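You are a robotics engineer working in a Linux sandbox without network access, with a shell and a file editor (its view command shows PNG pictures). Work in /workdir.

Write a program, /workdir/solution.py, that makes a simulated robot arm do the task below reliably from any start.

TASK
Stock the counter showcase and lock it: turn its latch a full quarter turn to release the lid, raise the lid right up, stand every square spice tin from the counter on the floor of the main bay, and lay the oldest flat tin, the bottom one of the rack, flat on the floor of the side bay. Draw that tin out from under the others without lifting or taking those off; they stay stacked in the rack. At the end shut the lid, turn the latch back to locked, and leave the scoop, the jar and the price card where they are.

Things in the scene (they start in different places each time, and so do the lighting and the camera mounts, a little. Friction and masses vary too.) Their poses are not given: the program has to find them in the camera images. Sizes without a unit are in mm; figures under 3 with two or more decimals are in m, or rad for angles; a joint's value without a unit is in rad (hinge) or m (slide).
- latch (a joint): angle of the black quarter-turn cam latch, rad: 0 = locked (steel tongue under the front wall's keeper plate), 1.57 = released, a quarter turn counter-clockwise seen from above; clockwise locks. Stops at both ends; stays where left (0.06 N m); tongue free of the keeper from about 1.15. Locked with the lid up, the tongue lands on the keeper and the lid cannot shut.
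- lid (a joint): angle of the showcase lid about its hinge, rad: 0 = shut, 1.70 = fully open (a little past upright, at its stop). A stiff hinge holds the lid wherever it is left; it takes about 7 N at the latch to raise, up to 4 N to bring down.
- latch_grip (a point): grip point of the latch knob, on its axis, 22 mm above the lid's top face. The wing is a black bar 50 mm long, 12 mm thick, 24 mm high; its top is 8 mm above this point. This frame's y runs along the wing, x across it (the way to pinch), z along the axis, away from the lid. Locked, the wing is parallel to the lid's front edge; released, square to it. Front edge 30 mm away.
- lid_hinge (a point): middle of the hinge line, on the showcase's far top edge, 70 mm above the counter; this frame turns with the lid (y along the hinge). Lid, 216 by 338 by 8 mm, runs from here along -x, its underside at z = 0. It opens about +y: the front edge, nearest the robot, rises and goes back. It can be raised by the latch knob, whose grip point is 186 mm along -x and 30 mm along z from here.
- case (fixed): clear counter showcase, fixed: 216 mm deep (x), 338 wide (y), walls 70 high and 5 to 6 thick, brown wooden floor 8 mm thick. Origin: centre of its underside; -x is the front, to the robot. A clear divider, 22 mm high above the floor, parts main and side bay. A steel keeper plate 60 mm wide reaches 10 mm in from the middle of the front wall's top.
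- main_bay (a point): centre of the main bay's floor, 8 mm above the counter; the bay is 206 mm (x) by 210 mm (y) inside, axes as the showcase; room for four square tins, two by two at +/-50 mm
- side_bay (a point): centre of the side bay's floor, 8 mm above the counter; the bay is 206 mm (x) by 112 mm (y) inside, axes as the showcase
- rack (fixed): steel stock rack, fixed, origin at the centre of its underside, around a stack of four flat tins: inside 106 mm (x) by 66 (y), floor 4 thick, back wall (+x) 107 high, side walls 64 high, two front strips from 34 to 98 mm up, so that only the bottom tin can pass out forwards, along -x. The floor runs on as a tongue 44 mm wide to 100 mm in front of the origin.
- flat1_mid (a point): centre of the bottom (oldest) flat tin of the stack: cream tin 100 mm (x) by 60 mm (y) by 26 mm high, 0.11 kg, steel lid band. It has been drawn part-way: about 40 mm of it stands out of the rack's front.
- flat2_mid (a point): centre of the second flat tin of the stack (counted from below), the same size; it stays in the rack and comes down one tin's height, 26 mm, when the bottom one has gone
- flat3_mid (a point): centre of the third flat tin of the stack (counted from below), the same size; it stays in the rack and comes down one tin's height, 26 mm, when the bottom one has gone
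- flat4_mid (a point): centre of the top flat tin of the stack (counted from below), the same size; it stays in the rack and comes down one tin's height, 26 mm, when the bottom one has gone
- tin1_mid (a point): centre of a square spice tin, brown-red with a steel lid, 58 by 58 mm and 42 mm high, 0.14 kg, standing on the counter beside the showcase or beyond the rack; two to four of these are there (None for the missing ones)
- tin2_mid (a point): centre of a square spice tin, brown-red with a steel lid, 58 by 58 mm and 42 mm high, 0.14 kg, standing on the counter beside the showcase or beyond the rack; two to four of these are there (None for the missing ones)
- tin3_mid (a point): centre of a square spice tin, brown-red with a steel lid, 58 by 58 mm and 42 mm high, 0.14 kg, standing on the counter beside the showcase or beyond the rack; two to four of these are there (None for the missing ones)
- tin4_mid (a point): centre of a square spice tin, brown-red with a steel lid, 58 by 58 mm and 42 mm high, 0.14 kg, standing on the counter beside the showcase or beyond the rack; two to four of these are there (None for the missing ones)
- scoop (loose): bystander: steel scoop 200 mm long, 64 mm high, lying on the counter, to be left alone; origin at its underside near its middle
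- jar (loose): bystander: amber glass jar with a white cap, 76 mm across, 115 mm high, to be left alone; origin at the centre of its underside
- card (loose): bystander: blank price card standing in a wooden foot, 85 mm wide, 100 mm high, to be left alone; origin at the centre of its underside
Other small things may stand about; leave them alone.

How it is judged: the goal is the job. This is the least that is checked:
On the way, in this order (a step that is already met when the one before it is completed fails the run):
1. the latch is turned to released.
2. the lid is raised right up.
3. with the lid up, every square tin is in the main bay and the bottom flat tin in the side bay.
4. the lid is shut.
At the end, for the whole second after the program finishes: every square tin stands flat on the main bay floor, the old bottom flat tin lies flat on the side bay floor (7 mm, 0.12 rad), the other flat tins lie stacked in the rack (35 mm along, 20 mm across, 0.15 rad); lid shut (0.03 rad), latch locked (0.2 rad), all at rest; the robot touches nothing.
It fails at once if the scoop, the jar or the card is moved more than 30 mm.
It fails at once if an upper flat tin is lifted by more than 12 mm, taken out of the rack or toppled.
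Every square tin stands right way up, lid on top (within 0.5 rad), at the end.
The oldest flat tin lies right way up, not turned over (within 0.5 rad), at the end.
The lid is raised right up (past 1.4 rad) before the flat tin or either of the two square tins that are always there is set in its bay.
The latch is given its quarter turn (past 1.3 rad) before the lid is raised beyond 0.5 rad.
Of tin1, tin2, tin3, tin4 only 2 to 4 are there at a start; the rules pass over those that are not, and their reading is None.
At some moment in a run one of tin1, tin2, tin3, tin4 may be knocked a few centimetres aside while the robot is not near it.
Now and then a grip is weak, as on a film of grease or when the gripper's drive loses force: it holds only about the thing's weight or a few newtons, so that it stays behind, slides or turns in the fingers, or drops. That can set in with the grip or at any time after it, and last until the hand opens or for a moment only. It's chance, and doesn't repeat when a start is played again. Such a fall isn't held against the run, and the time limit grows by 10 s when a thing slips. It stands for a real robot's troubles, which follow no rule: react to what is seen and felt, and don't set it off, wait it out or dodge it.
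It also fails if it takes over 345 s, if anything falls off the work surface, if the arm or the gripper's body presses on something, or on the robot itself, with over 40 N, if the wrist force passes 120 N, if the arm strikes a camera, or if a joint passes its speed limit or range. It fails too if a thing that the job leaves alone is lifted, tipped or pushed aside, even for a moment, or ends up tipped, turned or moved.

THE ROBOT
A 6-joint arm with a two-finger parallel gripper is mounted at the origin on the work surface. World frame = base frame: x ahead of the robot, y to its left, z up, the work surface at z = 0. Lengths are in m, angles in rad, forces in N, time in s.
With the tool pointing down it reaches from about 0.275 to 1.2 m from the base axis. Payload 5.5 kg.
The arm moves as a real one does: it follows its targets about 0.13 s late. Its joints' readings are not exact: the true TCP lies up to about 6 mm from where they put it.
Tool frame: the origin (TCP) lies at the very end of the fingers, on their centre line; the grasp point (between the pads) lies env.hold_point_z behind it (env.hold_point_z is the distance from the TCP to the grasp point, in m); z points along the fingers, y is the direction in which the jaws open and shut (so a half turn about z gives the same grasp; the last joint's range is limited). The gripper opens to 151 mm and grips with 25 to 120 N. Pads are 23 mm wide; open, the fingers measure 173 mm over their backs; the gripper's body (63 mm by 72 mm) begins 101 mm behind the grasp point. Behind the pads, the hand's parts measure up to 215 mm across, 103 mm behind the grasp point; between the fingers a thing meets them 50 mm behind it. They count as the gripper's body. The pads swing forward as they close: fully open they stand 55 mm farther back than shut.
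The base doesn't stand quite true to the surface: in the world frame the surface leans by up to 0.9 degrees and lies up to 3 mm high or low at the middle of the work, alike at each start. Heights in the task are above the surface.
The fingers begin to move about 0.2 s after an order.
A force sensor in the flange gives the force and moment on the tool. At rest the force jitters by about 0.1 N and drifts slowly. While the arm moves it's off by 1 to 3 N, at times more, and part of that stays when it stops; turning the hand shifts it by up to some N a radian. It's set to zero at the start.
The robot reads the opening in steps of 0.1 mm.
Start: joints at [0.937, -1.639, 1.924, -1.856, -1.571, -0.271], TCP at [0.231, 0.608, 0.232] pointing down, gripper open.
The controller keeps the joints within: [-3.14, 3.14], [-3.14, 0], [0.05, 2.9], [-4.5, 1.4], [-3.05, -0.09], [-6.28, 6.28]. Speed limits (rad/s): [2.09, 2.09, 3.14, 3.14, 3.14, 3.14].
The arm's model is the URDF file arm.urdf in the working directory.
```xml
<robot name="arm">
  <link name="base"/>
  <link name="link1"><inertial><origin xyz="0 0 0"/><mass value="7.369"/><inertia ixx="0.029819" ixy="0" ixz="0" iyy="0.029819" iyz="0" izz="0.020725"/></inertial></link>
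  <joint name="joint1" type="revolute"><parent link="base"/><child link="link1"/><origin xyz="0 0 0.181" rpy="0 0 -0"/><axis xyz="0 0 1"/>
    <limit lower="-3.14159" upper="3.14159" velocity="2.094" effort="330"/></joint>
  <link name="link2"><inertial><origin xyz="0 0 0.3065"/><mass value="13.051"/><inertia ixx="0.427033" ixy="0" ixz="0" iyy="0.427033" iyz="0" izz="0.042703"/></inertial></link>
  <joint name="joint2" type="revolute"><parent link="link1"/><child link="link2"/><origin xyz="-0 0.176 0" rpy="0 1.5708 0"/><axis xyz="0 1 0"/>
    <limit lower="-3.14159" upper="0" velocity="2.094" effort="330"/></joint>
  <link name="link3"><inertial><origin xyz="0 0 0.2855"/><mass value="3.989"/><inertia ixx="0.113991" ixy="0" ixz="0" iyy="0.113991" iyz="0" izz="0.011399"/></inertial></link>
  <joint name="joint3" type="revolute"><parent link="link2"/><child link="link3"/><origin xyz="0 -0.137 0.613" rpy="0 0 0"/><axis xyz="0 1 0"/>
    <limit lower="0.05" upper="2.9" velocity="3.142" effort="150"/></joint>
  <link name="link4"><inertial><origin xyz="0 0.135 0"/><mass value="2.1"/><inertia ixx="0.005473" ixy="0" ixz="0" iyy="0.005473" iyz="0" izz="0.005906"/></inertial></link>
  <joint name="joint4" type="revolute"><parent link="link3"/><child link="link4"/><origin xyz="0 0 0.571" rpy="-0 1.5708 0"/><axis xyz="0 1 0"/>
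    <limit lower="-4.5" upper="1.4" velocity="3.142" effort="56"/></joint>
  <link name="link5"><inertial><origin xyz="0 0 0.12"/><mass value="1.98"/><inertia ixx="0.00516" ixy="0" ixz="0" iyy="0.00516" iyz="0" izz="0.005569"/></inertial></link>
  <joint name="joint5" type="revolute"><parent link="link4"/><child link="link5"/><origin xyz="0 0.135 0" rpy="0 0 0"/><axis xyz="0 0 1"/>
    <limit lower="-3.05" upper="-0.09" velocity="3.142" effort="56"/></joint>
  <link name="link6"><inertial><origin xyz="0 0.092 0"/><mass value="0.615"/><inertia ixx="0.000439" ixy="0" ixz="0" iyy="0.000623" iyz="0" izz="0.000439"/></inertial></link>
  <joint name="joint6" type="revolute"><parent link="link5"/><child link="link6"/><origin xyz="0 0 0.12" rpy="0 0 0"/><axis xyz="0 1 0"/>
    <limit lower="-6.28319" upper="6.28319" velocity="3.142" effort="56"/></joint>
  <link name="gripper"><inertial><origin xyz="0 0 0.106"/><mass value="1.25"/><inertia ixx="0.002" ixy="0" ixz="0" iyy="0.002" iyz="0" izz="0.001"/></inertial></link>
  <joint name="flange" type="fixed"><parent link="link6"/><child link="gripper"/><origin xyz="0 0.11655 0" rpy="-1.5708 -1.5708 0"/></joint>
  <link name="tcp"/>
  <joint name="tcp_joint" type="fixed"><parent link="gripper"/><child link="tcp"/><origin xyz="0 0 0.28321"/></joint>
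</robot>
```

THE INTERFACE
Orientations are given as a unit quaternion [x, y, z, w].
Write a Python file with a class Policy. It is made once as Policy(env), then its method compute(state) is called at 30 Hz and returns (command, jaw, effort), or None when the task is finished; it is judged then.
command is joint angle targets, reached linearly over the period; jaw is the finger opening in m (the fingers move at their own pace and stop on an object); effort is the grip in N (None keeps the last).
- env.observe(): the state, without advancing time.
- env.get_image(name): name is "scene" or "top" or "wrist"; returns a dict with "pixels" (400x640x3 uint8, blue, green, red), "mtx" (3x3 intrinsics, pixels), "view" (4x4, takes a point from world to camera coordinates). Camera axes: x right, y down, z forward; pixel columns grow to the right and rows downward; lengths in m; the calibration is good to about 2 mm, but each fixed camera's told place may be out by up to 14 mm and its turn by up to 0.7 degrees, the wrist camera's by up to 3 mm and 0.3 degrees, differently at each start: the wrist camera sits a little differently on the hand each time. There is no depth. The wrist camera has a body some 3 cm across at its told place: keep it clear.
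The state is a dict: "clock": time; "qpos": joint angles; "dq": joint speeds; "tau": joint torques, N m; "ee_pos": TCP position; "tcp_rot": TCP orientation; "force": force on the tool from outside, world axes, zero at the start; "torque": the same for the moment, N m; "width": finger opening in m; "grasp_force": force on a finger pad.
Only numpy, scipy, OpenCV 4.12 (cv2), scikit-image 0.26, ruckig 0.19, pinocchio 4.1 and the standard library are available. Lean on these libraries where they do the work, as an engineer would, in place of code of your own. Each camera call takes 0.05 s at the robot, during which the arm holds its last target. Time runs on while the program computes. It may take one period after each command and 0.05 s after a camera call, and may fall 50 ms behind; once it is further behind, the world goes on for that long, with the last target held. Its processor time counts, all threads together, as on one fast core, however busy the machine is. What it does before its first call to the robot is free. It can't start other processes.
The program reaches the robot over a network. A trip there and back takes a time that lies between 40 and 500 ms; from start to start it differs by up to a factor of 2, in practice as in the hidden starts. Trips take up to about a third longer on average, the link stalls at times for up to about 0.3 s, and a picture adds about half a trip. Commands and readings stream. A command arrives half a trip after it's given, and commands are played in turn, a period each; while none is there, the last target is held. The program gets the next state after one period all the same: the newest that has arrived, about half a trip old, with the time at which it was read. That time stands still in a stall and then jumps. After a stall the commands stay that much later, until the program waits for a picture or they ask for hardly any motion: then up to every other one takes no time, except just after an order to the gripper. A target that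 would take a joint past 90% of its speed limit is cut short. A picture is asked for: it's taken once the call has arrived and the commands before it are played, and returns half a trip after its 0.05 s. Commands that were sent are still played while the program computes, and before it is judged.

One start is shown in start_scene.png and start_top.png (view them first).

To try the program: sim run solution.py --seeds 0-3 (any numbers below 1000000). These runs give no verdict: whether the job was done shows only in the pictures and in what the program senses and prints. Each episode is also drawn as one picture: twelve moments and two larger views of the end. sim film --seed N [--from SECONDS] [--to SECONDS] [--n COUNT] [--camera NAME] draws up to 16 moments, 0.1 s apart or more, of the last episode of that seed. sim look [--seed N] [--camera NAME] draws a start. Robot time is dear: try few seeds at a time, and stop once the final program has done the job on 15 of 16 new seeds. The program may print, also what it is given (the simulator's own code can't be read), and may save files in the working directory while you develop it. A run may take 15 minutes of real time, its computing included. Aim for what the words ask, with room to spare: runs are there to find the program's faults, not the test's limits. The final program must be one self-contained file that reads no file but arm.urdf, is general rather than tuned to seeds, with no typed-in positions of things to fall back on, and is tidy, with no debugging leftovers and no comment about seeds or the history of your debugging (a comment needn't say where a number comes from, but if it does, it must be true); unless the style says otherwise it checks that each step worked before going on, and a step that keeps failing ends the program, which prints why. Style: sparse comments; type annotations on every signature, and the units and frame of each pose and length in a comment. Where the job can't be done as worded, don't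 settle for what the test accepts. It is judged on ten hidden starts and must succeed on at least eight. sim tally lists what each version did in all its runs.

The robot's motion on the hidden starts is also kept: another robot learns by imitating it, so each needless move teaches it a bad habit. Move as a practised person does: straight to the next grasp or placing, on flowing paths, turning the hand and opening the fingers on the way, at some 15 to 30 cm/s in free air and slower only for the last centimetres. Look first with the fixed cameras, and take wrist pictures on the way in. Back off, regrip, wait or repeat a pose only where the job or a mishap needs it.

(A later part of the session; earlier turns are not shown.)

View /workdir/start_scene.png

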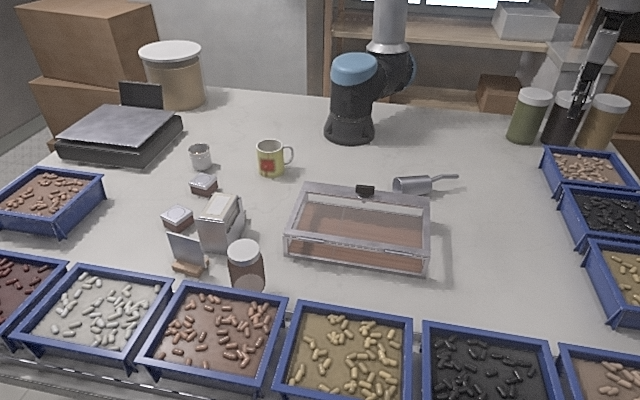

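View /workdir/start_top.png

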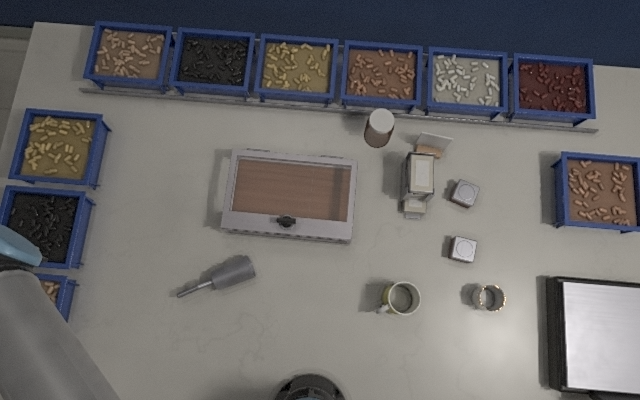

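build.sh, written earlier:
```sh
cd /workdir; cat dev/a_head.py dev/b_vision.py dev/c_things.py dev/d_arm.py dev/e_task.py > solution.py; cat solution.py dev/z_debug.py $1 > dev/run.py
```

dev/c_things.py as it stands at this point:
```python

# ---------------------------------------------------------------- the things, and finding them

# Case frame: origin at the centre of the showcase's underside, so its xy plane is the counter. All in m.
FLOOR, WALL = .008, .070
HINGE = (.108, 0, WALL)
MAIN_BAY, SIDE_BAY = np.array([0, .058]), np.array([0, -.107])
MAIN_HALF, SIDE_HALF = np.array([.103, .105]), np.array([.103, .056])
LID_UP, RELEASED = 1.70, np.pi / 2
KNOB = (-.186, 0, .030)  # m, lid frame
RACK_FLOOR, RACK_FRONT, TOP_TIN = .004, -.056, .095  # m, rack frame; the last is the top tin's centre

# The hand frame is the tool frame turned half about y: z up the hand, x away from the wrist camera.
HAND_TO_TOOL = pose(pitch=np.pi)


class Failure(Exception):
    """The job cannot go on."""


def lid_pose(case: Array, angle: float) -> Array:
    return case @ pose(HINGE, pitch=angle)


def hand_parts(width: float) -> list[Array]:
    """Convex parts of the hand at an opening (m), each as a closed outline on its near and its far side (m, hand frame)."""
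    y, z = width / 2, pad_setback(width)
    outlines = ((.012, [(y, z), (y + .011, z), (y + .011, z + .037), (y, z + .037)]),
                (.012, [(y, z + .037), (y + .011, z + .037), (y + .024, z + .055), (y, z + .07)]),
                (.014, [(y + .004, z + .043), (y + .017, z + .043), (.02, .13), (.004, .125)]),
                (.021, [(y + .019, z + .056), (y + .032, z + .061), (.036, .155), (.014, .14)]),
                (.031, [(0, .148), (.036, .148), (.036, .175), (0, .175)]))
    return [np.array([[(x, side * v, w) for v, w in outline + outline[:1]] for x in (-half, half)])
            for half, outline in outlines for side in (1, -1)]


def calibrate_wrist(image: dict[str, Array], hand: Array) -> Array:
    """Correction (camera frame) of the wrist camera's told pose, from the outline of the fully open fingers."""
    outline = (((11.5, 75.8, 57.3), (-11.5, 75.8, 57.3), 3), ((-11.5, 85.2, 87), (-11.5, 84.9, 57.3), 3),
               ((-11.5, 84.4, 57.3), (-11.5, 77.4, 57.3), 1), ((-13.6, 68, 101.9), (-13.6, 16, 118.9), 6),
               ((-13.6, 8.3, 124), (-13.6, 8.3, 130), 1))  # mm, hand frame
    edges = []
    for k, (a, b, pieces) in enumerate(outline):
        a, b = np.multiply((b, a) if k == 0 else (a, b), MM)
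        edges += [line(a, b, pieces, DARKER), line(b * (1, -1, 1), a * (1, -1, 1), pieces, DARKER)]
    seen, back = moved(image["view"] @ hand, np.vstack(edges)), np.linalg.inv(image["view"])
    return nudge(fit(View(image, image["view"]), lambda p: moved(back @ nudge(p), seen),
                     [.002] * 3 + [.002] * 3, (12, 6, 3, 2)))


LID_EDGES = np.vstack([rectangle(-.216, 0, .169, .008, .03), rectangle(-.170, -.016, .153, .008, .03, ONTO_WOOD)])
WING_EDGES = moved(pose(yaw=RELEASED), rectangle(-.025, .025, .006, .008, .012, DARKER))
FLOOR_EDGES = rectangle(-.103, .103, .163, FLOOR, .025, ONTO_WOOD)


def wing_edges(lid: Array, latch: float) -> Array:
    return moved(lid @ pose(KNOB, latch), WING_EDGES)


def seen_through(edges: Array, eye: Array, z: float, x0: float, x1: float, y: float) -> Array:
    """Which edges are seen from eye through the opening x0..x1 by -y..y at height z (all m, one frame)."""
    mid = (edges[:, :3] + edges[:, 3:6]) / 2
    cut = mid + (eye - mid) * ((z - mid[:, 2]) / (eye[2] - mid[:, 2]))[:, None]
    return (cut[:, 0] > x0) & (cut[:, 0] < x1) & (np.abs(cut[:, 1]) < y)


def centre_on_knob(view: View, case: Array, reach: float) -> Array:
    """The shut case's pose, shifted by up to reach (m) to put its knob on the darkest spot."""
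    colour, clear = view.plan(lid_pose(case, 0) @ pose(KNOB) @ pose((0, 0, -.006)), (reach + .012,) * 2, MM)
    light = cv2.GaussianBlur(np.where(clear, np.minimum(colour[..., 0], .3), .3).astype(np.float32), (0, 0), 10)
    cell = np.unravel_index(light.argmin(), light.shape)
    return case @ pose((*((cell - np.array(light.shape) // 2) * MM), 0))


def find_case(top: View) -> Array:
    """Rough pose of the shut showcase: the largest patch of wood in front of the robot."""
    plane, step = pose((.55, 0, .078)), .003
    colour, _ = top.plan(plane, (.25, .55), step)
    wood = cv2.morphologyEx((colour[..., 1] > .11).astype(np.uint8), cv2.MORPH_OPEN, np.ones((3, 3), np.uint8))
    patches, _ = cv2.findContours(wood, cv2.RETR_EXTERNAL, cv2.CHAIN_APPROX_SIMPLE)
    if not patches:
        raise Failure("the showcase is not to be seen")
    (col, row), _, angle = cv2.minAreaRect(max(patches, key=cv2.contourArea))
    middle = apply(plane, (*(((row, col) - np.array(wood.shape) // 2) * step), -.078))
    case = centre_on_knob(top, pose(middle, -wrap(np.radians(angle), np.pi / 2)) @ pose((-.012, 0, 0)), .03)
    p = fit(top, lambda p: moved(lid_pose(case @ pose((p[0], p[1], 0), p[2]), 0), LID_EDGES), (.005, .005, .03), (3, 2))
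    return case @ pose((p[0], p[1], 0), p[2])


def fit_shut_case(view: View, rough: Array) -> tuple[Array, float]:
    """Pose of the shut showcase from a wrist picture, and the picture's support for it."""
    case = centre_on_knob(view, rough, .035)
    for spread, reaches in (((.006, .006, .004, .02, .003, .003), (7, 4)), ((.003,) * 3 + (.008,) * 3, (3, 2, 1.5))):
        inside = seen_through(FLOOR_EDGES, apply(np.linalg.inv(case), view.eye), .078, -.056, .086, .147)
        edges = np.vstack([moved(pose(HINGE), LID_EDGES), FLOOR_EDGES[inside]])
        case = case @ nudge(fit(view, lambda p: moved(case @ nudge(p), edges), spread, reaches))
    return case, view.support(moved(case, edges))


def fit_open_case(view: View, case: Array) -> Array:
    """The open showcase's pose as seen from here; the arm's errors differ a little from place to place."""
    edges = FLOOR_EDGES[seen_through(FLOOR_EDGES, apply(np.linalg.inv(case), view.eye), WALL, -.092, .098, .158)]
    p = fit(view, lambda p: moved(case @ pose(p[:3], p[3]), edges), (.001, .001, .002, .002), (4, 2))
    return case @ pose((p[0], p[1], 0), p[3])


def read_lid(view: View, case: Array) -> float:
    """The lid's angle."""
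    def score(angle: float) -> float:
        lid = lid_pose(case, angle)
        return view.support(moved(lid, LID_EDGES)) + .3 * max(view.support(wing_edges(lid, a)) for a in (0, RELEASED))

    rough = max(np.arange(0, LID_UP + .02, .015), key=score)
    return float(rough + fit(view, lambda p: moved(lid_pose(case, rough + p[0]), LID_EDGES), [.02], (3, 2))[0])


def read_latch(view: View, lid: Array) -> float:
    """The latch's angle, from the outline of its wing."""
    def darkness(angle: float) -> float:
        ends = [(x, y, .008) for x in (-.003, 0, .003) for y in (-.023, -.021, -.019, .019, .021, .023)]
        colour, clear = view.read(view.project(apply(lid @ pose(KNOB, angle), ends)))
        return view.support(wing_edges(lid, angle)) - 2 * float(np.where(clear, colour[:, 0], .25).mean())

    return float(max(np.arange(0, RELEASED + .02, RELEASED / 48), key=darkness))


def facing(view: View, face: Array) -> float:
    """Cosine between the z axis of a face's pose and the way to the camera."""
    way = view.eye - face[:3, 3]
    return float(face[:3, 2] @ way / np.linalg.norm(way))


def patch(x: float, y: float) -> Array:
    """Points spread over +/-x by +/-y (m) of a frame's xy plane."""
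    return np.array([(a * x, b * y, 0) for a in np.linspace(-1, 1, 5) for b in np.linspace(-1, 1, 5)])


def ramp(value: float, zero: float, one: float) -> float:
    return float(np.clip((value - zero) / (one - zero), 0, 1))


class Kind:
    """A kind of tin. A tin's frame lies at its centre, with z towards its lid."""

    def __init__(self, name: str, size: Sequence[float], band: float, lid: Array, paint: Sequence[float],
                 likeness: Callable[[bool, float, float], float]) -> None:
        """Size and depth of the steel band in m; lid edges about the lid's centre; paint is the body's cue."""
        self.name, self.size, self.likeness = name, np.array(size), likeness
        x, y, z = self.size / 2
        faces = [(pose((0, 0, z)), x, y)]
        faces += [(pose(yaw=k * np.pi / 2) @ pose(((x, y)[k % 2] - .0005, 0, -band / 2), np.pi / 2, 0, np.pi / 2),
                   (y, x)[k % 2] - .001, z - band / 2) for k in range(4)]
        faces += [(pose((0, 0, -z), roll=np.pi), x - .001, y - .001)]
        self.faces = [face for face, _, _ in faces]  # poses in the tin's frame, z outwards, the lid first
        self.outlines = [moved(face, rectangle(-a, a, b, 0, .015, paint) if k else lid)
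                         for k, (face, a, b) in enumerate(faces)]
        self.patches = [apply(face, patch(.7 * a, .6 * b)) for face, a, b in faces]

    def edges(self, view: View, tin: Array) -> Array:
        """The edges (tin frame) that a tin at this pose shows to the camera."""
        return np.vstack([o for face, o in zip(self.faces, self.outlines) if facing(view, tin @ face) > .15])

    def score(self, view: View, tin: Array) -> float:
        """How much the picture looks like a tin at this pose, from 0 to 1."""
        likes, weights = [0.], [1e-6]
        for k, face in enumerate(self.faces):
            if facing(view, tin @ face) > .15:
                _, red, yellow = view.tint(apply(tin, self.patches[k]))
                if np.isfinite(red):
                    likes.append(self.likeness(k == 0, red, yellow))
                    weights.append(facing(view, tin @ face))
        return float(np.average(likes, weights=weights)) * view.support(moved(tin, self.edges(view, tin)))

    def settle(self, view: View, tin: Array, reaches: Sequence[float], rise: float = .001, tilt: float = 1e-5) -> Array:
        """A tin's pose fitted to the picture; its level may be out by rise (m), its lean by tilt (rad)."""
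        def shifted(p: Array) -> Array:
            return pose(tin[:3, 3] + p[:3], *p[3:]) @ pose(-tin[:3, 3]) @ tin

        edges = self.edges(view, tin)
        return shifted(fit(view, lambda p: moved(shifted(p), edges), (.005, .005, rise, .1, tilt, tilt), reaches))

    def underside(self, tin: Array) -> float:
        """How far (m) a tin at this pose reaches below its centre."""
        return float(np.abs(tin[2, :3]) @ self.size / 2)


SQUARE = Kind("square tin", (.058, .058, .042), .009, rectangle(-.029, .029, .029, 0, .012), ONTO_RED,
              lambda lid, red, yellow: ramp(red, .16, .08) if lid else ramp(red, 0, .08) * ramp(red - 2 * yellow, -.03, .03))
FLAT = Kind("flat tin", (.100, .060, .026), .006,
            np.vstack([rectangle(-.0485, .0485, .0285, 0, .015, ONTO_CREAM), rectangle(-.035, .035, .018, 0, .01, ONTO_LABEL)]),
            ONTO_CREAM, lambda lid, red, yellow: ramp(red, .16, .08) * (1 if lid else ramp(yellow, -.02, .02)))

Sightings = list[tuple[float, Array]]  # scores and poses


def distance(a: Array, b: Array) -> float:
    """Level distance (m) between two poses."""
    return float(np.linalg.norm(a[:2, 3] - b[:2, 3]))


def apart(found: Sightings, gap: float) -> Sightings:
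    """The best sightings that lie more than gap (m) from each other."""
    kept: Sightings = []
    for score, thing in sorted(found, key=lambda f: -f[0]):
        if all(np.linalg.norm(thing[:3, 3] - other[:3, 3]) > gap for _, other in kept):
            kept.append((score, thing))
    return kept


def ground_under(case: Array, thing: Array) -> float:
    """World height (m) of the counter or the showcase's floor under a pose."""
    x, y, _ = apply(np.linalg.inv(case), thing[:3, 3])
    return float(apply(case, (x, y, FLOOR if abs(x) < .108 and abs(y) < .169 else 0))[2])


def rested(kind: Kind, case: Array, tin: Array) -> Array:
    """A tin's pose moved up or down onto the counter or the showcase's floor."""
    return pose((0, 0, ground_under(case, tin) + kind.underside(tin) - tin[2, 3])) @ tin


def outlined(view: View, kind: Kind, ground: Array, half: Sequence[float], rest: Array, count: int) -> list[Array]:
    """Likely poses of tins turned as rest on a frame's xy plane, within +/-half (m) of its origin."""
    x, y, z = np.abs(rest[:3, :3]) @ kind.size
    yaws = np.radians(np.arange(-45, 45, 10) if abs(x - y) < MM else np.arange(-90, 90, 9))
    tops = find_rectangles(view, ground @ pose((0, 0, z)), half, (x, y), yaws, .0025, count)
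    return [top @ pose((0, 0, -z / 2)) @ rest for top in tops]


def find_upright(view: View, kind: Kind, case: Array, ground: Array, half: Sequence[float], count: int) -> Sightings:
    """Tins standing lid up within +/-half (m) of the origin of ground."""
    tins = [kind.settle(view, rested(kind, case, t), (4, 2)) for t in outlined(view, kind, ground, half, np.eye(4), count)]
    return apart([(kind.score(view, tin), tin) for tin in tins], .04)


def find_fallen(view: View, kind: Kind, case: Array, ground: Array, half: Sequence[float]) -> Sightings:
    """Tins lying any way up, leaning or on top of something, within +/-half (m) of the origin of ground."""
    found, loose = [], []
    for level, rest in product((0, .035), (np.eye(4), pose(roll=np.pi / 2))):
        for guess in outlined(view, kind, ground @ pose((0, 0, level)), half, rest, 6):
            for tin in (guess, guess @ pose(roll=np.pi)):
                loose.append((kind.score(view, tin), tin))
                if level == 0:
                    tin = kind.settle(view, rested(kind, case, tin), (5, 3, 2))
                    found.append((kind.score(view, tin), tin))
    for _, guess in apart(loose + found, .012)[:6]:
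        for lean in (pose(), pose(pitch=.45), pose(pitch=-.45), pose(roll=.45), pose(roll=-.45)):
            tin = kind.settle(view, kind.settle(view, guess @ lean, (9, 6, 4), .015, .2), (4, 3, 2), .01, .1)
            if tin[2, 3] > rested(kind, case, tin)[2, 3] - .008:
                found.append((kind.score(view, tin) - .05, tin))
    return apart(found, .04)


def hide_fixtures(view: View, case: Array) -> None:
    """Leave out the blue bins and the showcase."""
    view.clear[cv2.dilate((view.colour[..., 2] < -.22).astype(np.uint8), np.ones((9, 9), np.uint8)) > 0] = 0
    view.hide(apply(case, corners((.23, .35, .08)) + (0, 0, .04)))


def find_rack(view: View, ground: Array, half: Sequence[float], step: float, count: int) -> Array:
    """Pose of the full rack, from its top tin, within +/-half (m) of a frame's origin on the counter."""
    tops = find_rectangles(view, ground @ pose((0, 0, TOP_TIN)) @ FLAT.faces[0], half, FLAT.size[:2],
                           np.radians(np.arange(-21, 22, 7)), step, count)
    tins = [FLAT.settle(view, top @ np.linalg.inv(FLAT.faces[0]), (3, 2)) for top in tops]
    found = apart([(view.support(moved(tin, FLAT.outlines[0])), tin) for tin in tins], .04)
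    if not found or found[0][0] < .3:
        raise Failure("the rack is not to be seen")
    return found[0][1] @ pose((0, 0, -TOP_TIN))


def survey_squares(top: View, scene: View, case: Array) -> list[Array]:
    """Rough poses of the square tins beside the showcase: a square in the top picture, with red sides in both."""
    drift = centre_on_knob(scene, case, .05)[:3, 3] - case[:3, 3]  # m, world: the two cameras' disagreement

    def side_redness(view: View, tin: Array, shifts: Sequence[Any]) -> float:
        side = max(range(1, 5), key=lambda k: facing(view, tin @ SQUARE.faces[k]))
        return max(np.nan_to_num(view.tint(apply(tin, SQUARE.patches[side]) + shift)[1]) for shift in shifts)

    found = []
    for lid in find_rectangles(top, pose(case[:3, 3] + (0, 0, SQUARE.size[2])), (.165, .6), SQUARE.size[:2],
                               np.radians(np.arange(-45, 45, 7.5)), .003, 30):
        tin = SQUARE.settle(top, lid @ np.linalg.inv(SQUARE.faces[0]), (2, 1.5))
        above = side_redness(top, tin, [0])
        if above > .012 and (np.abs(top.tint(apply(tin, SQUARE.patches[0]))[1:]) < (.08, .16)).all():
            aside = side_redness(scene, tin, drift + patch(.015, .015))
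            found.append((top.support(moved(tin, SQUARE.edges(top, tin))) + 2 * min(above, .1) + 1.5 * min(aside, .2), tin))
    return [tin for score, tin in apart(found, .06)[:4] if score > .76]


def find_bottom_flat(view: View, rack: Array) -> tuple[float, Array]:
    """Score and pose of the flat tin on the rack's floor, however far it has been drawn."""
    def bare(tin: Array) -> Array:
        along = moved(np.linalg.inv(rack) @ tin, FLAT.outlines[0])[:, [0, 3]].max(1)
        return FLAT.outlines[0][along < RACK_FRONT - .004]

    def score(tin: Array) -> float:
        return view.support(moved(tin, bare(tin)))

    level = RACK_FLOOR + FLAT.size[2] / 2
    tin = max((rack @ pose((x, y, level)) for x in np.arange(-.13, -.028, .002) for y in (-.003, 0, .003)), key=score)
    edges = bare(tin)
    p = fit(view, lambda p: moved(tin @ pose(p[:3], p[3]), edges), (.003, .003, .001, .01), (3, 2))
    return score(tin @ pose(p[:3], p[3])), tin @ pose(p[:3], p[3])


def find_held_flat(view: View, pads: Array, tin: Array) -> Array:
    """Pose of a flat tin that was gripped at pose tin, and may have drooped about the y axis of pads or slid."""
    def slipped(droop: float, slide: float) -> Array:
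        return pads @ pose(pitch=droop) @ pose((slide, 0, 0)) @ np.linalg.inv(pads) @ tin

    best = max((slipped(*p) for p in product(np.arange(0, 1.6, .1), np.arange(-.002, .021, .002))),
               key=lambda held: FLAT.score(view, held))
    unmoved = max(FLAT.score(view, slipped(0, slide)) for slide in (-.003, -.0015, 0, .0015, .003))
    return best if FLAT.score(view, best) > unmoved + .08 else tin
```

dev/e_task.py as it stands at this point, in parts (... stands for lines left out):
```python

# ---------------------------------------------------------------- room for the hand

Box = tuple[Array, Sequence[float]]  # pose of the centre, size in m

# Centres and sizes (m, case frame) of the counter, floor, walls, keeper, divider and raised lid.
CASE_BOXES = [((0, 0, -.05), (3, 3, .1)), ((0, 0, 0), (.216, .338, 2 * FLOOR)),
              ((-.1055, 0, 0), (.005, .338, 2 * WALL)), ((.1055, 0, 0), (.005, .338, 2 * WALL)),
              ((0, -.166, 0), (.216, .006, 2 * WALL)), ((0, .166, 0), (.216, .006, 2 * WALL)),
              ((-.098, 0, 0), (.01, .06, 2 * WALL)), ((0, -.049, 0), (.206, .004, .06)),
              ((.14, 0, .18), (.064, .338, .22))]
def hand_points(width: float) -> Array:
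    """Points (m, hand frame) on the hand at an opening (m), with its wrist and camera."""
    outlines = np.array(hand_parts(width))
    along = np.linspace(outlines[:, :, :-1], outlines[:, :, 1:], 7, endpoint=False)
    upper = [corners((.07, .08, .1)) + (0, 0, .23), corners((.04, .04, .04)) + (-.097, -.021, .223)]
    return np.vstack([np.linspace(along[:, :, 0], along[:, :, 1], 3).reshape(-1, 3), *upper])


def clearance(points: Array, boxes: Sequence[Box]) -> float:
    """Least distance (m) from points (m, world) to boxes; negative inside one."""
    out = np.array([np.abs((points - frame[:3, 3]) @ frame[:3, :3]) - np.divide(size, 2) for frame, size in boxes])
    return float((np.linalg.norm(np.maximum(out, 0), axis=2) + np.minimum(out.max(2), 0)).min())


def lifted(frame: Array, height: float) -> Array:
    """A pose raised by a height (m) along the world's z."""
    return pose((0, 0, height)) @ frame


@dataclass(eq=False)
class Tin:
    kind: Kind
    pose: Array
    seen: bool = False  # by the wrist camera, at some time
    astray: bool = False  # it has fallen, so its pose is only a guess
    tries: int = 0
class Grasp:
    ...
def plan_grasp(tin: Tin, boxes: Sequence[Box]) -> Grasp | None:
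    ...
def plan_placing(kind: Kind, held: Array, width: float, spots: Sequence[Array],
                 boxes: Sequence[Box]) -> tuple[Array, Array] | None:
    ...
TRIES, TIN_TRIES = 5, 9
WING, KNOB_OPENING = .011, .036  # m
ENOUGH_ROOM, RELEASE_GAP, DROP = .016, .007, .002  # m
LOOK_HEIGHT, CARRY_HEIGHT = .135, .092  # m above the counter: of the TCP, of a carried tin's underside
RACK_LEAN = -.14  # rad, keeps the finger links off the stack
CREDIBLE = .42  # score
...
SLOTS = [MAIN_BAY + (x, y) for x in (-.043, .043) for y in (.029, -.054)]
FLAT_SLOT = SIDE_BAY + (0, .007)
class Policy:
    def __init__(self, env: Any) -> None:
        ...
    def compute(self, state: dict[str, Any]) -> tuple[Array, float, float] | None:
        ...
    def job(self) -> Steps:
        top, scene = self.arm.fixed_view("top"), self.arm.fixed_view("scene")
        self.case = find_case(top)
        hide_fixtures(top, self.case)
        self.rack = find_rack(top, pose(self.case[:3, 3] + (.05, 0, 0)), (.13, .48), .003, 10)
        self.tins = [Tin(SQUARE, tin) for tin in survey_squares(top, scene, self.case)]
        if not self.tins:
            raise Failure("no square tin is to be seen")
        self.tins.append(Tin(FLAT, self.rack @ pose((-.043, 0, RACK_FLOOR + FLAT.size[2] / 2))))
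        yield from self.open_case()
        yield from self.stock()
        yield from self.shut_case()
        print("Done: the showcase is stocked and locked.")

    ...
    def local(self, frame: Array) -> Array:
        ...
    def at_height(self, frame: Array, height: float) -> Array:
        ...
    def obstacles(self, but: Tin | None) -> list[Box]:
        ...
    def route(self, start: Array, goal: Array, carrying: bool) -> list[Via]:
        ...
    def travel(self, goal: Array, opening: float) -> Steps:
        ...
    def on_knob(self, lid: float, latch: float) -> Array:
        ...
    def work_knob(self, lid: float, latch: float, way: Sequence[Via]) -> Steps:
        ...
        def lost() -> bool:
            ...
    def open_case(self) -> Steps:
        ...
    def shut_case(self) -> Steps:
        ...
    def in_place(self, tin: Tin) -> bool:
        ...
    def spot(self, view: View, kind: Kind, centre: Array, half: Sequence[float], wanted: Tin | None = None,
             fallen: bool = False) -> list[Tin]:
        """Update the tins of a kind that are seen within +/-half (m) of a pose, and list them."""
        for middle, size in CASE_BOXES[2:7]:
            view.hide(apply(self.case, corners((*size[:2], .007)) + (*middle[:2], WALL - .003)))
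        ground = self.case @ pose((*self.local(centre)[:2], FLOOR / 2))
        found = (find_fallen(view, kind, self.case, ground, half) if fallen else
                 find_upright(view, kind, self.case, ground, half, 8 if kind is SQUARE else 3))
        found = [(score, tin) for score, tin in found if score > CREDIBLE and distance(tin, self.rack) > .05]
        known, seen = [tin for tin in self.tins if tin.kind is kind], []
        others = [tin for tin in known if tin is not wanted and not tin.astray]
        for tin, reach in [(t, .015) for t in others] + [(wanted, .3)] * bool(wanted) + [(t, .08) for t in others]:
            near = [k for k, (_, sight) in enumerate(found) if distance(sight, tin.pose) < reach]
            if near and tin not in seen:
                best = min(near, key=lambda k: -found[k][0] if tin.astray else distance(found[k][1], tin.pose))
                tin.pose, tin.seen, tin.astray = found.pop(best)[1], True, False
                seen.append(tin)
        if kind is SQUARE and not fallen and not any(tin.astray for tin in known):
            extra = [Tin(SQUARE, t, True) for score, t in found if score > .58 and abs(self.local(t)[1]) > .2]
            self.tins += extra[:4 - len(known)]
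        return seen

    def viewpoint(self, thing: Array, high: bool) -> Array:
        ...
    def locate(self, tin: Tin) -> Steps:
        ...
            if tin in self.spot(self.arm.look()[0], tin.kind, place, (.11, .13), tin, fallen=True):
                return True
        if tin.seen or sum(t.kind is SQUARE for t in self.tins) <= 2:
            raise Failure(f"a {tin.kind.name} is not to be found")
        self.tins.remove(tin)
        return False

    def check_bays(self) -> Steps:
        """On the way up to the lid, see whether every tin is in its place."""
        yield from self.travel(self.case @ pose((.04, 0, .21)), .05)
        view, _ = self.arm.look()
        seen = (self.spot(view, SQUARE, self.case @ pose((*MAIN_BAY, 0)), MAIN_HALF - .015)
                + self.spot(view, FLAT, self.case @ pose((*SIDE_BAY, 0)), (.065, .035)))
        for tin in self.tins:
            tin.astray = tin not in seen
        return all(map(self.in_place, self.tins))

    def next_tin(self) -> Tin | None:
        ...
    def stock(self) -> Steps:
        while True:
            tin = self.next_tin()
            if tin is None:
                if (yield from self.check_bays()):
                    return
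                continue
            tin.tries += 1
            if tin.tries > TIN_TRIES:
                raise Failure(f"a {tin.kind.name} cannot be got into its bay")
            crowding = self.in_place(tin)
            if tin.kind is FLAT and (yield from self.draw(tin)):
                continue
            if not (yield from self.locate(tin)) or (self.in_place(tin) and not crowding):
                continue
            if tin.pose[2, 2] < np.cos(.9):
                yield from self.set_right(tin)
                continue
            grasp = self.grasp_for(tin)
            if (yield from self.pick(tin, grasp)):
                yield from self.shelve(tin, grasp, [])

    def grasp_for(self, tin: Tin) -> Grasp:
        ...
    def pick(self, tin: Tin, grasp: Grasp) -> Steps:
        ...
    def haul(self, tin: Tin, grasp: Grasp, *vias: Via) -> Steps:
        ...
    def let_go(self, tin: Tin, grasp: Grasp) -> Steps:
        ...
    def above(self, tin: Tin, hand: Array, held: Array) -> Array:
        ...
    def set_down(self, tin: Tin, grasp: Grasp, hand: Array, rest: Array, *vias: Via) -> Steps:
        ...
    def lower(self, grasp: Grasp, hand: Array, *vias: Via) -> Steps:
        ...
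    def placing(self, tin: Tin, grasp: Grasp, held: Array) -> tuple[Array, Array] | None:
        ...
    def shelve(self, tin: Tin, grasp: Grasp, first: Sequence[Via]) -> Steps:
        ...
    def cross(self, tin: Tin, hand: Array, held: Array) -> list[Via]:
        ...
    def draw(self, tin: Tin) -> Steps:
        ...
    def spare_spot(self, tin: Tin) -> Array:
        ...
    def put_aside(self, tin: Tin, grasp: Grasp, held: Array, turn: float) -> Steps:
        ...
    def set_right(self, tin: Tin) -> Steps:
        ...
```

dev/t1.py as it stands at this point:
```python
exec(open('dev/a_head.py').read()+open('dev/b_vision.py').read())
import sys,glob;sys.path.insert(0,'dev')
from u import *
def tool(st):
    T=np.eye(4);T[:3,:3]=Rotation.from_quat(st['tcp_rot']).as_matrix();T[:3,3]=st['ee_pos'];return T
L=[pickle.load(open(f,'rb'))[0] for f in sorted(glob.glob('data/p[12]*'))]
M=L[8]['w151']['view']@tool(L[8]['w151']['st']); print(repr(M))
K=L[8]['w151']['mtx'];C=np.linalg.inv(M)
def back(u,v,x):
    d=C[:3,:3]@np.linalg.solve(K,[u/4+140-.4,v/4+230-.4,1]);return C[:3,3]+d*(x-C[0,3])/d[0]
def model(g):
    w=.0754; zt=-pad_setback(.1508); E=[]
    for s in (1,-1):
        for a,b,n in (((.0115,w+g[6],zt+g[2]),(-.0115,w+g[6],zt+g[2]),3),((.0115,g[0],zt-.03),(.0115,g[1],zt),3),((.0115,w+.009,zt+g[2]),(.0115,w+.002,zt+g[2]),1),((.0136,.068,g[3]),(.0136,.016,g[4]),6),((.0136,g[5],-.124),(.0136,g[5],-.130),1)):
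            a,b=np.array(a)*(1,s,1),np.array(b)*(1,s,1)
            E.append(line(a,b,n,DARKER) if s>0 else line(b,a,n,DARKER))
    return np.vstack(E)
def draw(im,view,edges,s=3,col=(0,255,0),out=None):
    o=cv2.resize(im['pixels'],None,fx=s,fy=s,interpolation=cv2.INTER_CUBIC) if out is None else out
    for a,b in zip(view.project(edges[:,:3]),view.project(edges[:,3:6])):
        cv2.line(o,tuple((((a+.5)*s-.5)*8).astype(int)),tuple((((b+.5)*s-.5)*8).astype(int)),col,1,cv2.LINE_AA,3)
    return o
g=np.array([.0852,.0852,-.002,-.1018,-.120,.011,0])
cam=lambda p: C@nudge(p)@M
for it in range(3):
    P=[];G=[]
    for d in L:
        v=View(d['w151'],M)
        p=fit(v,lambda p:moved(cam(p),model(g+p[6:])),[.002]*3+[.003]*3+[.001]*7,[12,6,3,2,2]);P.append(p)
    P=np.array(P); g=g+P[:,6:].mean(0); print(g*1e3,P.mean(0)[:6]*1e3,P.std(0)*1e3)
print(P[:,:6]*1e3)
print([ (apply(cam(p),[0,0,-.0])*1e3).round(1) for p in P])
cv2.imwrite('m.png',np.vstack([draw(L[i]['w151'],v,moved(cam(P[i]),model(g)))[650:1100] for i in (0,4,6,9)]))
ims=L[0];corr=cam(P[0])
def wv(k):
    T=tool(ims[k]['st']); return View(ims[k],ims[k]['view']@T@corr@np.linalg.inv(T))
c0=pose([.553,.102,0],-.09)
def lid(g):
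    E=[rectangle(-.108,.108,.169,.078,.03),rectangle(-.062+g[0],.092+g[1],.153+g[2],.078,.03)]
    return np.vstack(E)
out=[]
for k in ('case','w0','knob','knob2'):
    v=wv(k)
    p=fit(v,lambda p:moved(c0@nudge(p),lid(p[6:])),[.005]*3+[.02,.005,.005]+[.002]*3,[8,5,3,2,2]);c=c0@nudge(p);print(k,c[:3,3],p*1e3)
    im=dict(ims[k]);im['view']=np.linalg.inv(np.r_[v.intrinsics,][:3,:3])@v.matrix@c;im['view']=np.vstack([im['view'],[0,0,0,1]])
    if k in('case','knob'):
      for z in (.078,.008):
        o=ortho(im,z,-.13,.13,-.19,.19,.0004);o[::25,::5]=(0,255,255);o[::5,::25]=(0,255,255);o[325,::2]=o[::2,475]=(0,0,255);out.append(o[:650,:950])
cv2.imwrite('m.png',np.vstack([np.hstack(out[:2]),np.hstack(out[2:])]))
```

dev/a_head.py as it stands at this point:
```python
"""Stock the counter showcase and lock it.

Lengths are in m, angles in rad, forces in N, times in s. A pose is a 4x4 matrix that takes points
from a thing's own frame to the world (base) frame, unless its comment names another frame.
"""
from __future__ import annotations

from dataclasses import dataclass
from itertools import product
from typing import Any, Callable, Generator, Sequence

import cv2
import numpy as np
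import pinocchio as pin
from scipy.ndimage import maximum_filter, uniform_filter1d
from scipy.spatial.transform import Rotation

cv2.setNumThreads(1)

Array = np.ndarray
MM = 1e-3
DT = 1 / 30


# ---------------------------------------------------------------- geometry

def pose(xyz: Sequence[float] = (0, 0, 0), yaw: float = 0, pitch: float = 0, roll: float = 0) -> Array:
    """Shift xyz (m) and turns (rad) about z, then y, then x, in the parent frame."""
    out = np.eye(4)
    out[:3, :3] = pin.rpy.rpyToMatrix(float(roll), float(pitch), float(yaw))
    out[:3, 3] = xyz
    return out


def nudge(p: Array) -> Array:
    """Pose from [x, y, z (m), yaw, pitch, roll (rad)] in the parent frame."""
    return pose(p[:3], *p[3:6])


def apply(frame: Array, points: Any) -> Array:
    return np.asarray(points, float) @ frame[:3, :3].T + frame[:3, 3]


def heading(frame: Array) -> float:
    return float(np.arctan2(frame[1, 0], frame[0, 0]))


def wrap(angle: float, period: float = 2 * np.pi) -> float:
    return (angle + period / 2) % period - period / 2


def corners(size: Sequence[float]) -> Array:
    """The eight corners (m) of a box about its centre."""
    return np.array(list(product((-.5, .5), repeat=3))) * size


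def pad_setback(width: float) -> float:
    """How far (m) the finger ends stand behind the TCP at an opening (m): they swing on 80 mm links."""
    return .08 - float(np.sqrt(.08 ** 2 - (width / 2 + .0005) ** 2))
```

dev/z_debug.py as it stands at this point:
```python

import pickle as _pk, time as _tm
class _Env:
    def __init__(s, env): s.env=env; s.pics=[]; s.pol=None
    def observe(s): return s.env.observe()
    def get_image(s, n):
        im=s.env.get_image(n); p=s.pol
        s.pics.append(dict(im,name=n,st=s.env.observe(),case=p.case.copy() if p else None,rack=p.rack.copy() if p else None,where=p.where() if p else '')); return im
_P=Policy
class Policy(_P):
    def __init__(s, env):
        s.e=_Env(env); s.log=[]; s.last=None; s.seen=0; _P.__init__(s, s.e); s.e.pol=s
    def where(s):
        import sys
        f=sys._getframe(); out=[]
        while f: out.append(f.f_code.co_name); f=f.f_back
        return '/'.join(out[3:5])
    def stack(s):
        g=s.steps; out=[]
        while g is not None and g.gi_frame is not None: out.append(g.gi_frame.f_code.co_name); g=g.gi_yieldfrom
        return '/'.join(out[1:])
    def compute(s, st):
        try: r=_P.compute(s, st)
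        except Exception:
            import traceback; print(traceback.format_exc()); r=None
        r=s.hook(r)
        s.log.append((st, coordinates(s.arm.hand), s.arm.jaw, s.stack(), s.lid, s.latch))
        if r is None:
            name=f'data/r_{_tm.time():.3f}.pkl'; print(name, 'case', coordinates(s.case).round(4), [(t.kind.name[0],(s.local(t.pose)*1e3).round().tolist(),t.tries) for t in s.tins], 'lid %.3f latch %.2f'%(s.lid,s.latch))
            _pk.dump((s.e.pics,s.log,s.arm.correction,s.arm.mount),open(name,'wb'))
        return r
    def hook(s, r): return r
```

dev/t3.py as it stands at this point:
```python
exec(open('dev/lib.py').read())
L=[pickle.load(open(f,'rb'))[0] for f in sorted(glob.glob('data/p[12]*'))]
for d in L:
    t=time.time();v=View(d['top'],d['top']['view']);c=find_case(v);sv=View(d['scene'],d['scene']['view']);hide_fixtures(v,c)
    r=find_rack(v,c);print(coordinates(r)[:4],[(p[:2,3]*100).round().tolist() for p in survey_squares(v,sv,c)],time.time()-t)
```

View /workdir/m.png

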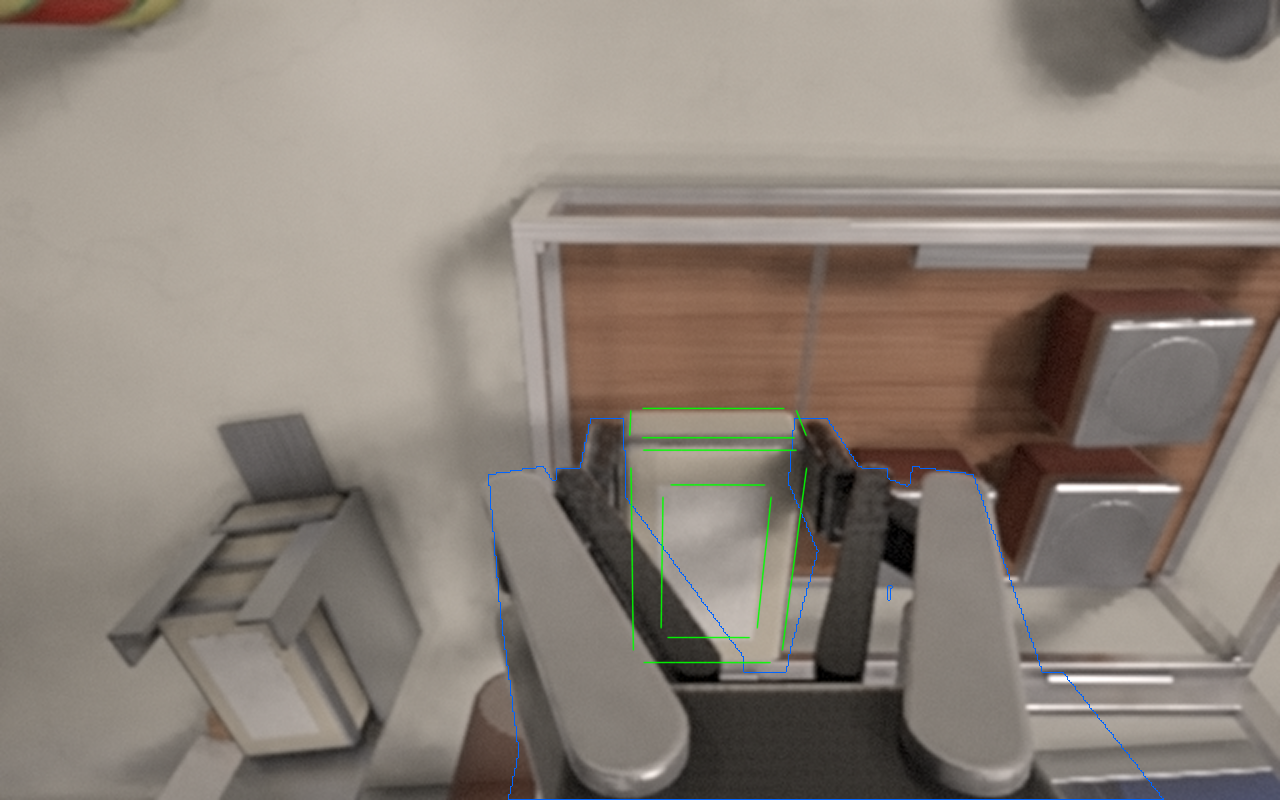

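```bash
cd /workdir; python3 - <<'E'
s=open('dev/c_things.py').read()
a=s.index('def apart');b=s.index('def ground_under')
s=s[:a]+'''def apart(view: View, found: Sightings, gap: float) -> Sightings:
    """The best sightings that lie more than gap (m) from each other's line of sight."""
    kept: Sightings = []
    for score, thing in sorted(found, key=lambda f: -f[0]):
        ray = (thing[:3, 3] - view.eye) / np.linalg.norm(thing[:3, 3] - view.eye)
        if all(np.linalg.norm(np.cross(other[:3, 3] - view.eye, ray)) > gap for _, other in kept):
            kept.append((score, thing))
    return kept


'''+s[b:]
s=s.replace('apart([','apart(view, [').replace('apart(loose','apart(view, loose').replace('apart(found, .04)','apart(view, found, .04)').replace('apart(found, .06)','apart(top, found, .06)')
s=s.replace('''def find_fallen(view: View, kind: Kind, case: Array, ground: Array, half: Sequence[float]) -> Sightings:
    """Tins lying any way up, leaning or on top of something, within +/-half (m) of the origin of ground."""''','''def find_fallen(view: View, kind: Kind, case: Array, ground: Array, half: Sequence[float],
                props: Sequence[Box]) -> Sightings:
    """Tins within +/-half (m) of the origin of ground that lie any way up, or rest on one of the props."""''')
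s=s.replace('''            if tin[2, 3] > rested(kind, case, tin)[2, 3] - .008:
                found.append((kind.score(view, tin) - .05, tin))''','''            raised = tin[2, 3] - rested(kind, case, tin)[2, 3]
            if (raised > -.009 and (raised > .014 or np.abs(tin[2, :3]).max() < np.cos(.2))
                    and abs(clearance(apply(tin, kind.skin), props) + .002) < .01):
                found.append((kind.score(view, tin) - .06, tin))''')
s=s.replace('''        self.patches = [''','''        grid = np.array(list(product(np.linspace(-.5, .5, 9), repeat=3)))
        self.skin = grid[np.abs(grid).max(1) > .49] * self.size  # m, tin frame
        self.patches = [''')
s=s.replace('''def hide_fixtures(view: View, case: Array) -> None:''','''def hide_fixtures(view: View, case: Array) -> None:''')
open('dev/c_things.py','w').write(s)
t=open('dev/e_task.py').read()
a=t.index('def clearance');b=t.index('@dataclass(eq=False)')
blk=t[a:b];t=t[:a]+t[b:]
t=t.replace('Box = tuple[Array, Sequence[float]]  # pose of the centre, size in m\n\n','')
t=t.replace('find_fallen(view, kind, self.case, ground, half)','find_fallen(view, kind, self.case, ground, half, self.obstacles(wanted)[2:])')
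t=t.replace('''        self.tins = [Tin(SQUARE''','''        top.hide(apply(self.rack, corners((.17, .075, .03)) + (-.02, 0, .015)))
        self.tins = [Tin(SQUARE''')
open('dev/e_task.py','w').write(t)
h=open('dev/a_head.py').read()
h=h.replace('MM = 1e-3','Box = tuple[Array, Sequence[float]]  # pose of the centre, size in m\nMM = 1e-3').replace('def pad_setback',blk+'def pad_setback')
open('dev/a_head.py','w').write(h)
d=open('dev/z_debug.py').read()
d=d.replace("            _pk.dump(","""            print('pics',' '.join('%.0f:%s'%(p['st']['clock'],p['where'].split('/')[0]) for p in s.e.pics[3:]))
            print('events',s.ev)
            _pk.dump(""").replace("s.seen=0;","s.ev=[];").replace("        r=s.hook(r)\n","""        r=s.hook(r)
        k=s.stack(); g=st['grasp_force']
        if s.last is not None and any(w in k for w in ('haul/move','lower/move')) and g<15 and s.last>=15: s.ev.append('%.1f weak/lost g=%.1f w=%.1f'%(st['clock'],g,st['width']*1e3))
        s.last=g
""")
open('dev/z_debug.py','w').write(d)
E
cat >> dev/lib.py <<'E'
def ends(n,f='m.png'):
    O=[]
    for k in range(-n,0):
        r=Run(k);ids=[i for i,p in enumerate(r.pics) if 'check_bays' in p['where']][-1:] or [-2]
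        for i in ids+[-1]:
            o=r.pics[i]['pixels'][:280,80:560].copy();cv2.putText(o,r.f[-11:-4],(4,14),0,.5,(0,255,255));O.append(o)
    sheet(O,4,f)
E
sh dev/build.sh; sim run dev/run.py --seeds 1-4; python3 -c "
exec(open('dev/lib.py').read());ends(4)"
```

View /workdir/m.png

```text
seed 1: ran (63.68 s, 0.54 s of it while the program computed)
  peaks (forces smoothed over 0.04 s; joint_speed as a share of its limit): {'wrist_N': 22.15, 'joint_speed': 0.52}
  printed:
    Done: the showcase is stocked and locked.
    data/r_1799221645.048.pkl case [ 0.5368  0.1264  0.0054  0.0944 -0.0047  0.0054] [('s', [15.0, 129.0, 29.0], 1), ('s', [44.0, 4.0, 29.0], 1), ('s', [-44.0, 87.0, 29.0], 1), ('s', [-44.0, 4.0, 29.0], 1), ('f', [1.0, -98.0, 22.0], 2)] lid 0.000 latch 0.00
    pics 3:open_case 9:work_knob 12:locate 15:shelve 19:locate 22:shelve 26:locate 31:shelve 35:locate 40:shelve 44:draw 48:draw 51:shelve 55:check_bays 62:work_knob
    events []
seed 2: ran (83.08 s, 0.68 s of it while the program computed)
  peaks (forces smoothed over 0.04 s; joint_speed as a share of its limit): {'wrist_N': 75.17, 'joint_speed': 0.53}
  printed:
    Stopped: the lid cannot be shut and locked.
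    data/r_1799221675.879.pkl case [ 0.5279  0.1033  0.0021 -0.0792 -0.0067  0.0056] [('s', [-42.0, 5.0, 29.0], 1), ('s', [-44.0, 87.0, 29.0], 1), ('s', [44.0, 88.0, 29.0], 1), ('s', [40.0, 6.0, 29.0], 1), ('f', [4.0, -98.0, 22.0], 1)] lid 0.045 latch 0.00
    pics 3:open_case 10:work_knob 12:locate 15:shelve 19:locate 22:shelve 27:locate 31:shelve 36:locate 40:shelve 44:draw 47:shelve 51:check_bays 59:work_knob 64:work_knob 70:work_knob 76:work_knob 82:work_knob
    events []
seed 3: ran (44.18 s, 0.48 s of it while the program computed)
  peaks (forces smoothed over 0.04 s; joint_speed as a share of its limit): {'wrist_N': 34.1, 'joint_speed': 0.52}
  printed:
    Done: the showcase is stocked and locked.
    data/r_1799221611.037.pkl case [ 0.5233  0.1001  0.0034  0.0207 -0.0006  0.003 ] [('s', [-43.0, 4.0, 29.0], 1), ('s', [-43.0, 86.0, 29.0], 1), ('f', [0.0, -98.0, 22.0], 1)] lid 0.000 latch 0.00
    pics 3:open_case 10:work_knob 12:locate 16:shelve 20:locate 24:shelve 28:draw 31:shelve 35:check_bays 43:work_knob
    events []
seed 4: ran (67.84 s, 3.38 s of it while the program computed)
  peaks (forces smoothed over 0.04 s; joint_speed as a share of its limit): {'wrist_N': 45.43, 'joint_speed': 0.52}
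  printed:
    Stopped: a square tin cannot be got into its bay.
    data/r_1799221647.040.pkl case [ 0.5527  0.1103  0.0045 -0.082   0.0048  0.0043] [('s', [-44.0, 86.0, 28.0], 1), ('s', [50.0, -489.0, 19.0], 0), ('s', [-43.0, 4.0, 29.0], 1), ('f', [22.0, -330.0, 14.0], 0), ('s', [-171.0, -547.0, 21.0], 10)] lid 1.675 latch 1.57
    pics 3:open_case 10:work_knob 12:locate 16:shelve 20:locate 24:shelve 29:locate 30:locate 34:locate 38:locate 42:locate 47:locate 51:locate 55:locate 59:locate 64:locate
    events []
seed 1 drawn, picture: /workdir/pics/film_20_1.png
seed 2 drawn, picture: /workdir/pics/film_20_2.png
seed 3 drawn, picture: /workdir/pics/film_20_3.png
seed 4 drawn, picture: /workdir/pics/film_20_4.png
4 run
```

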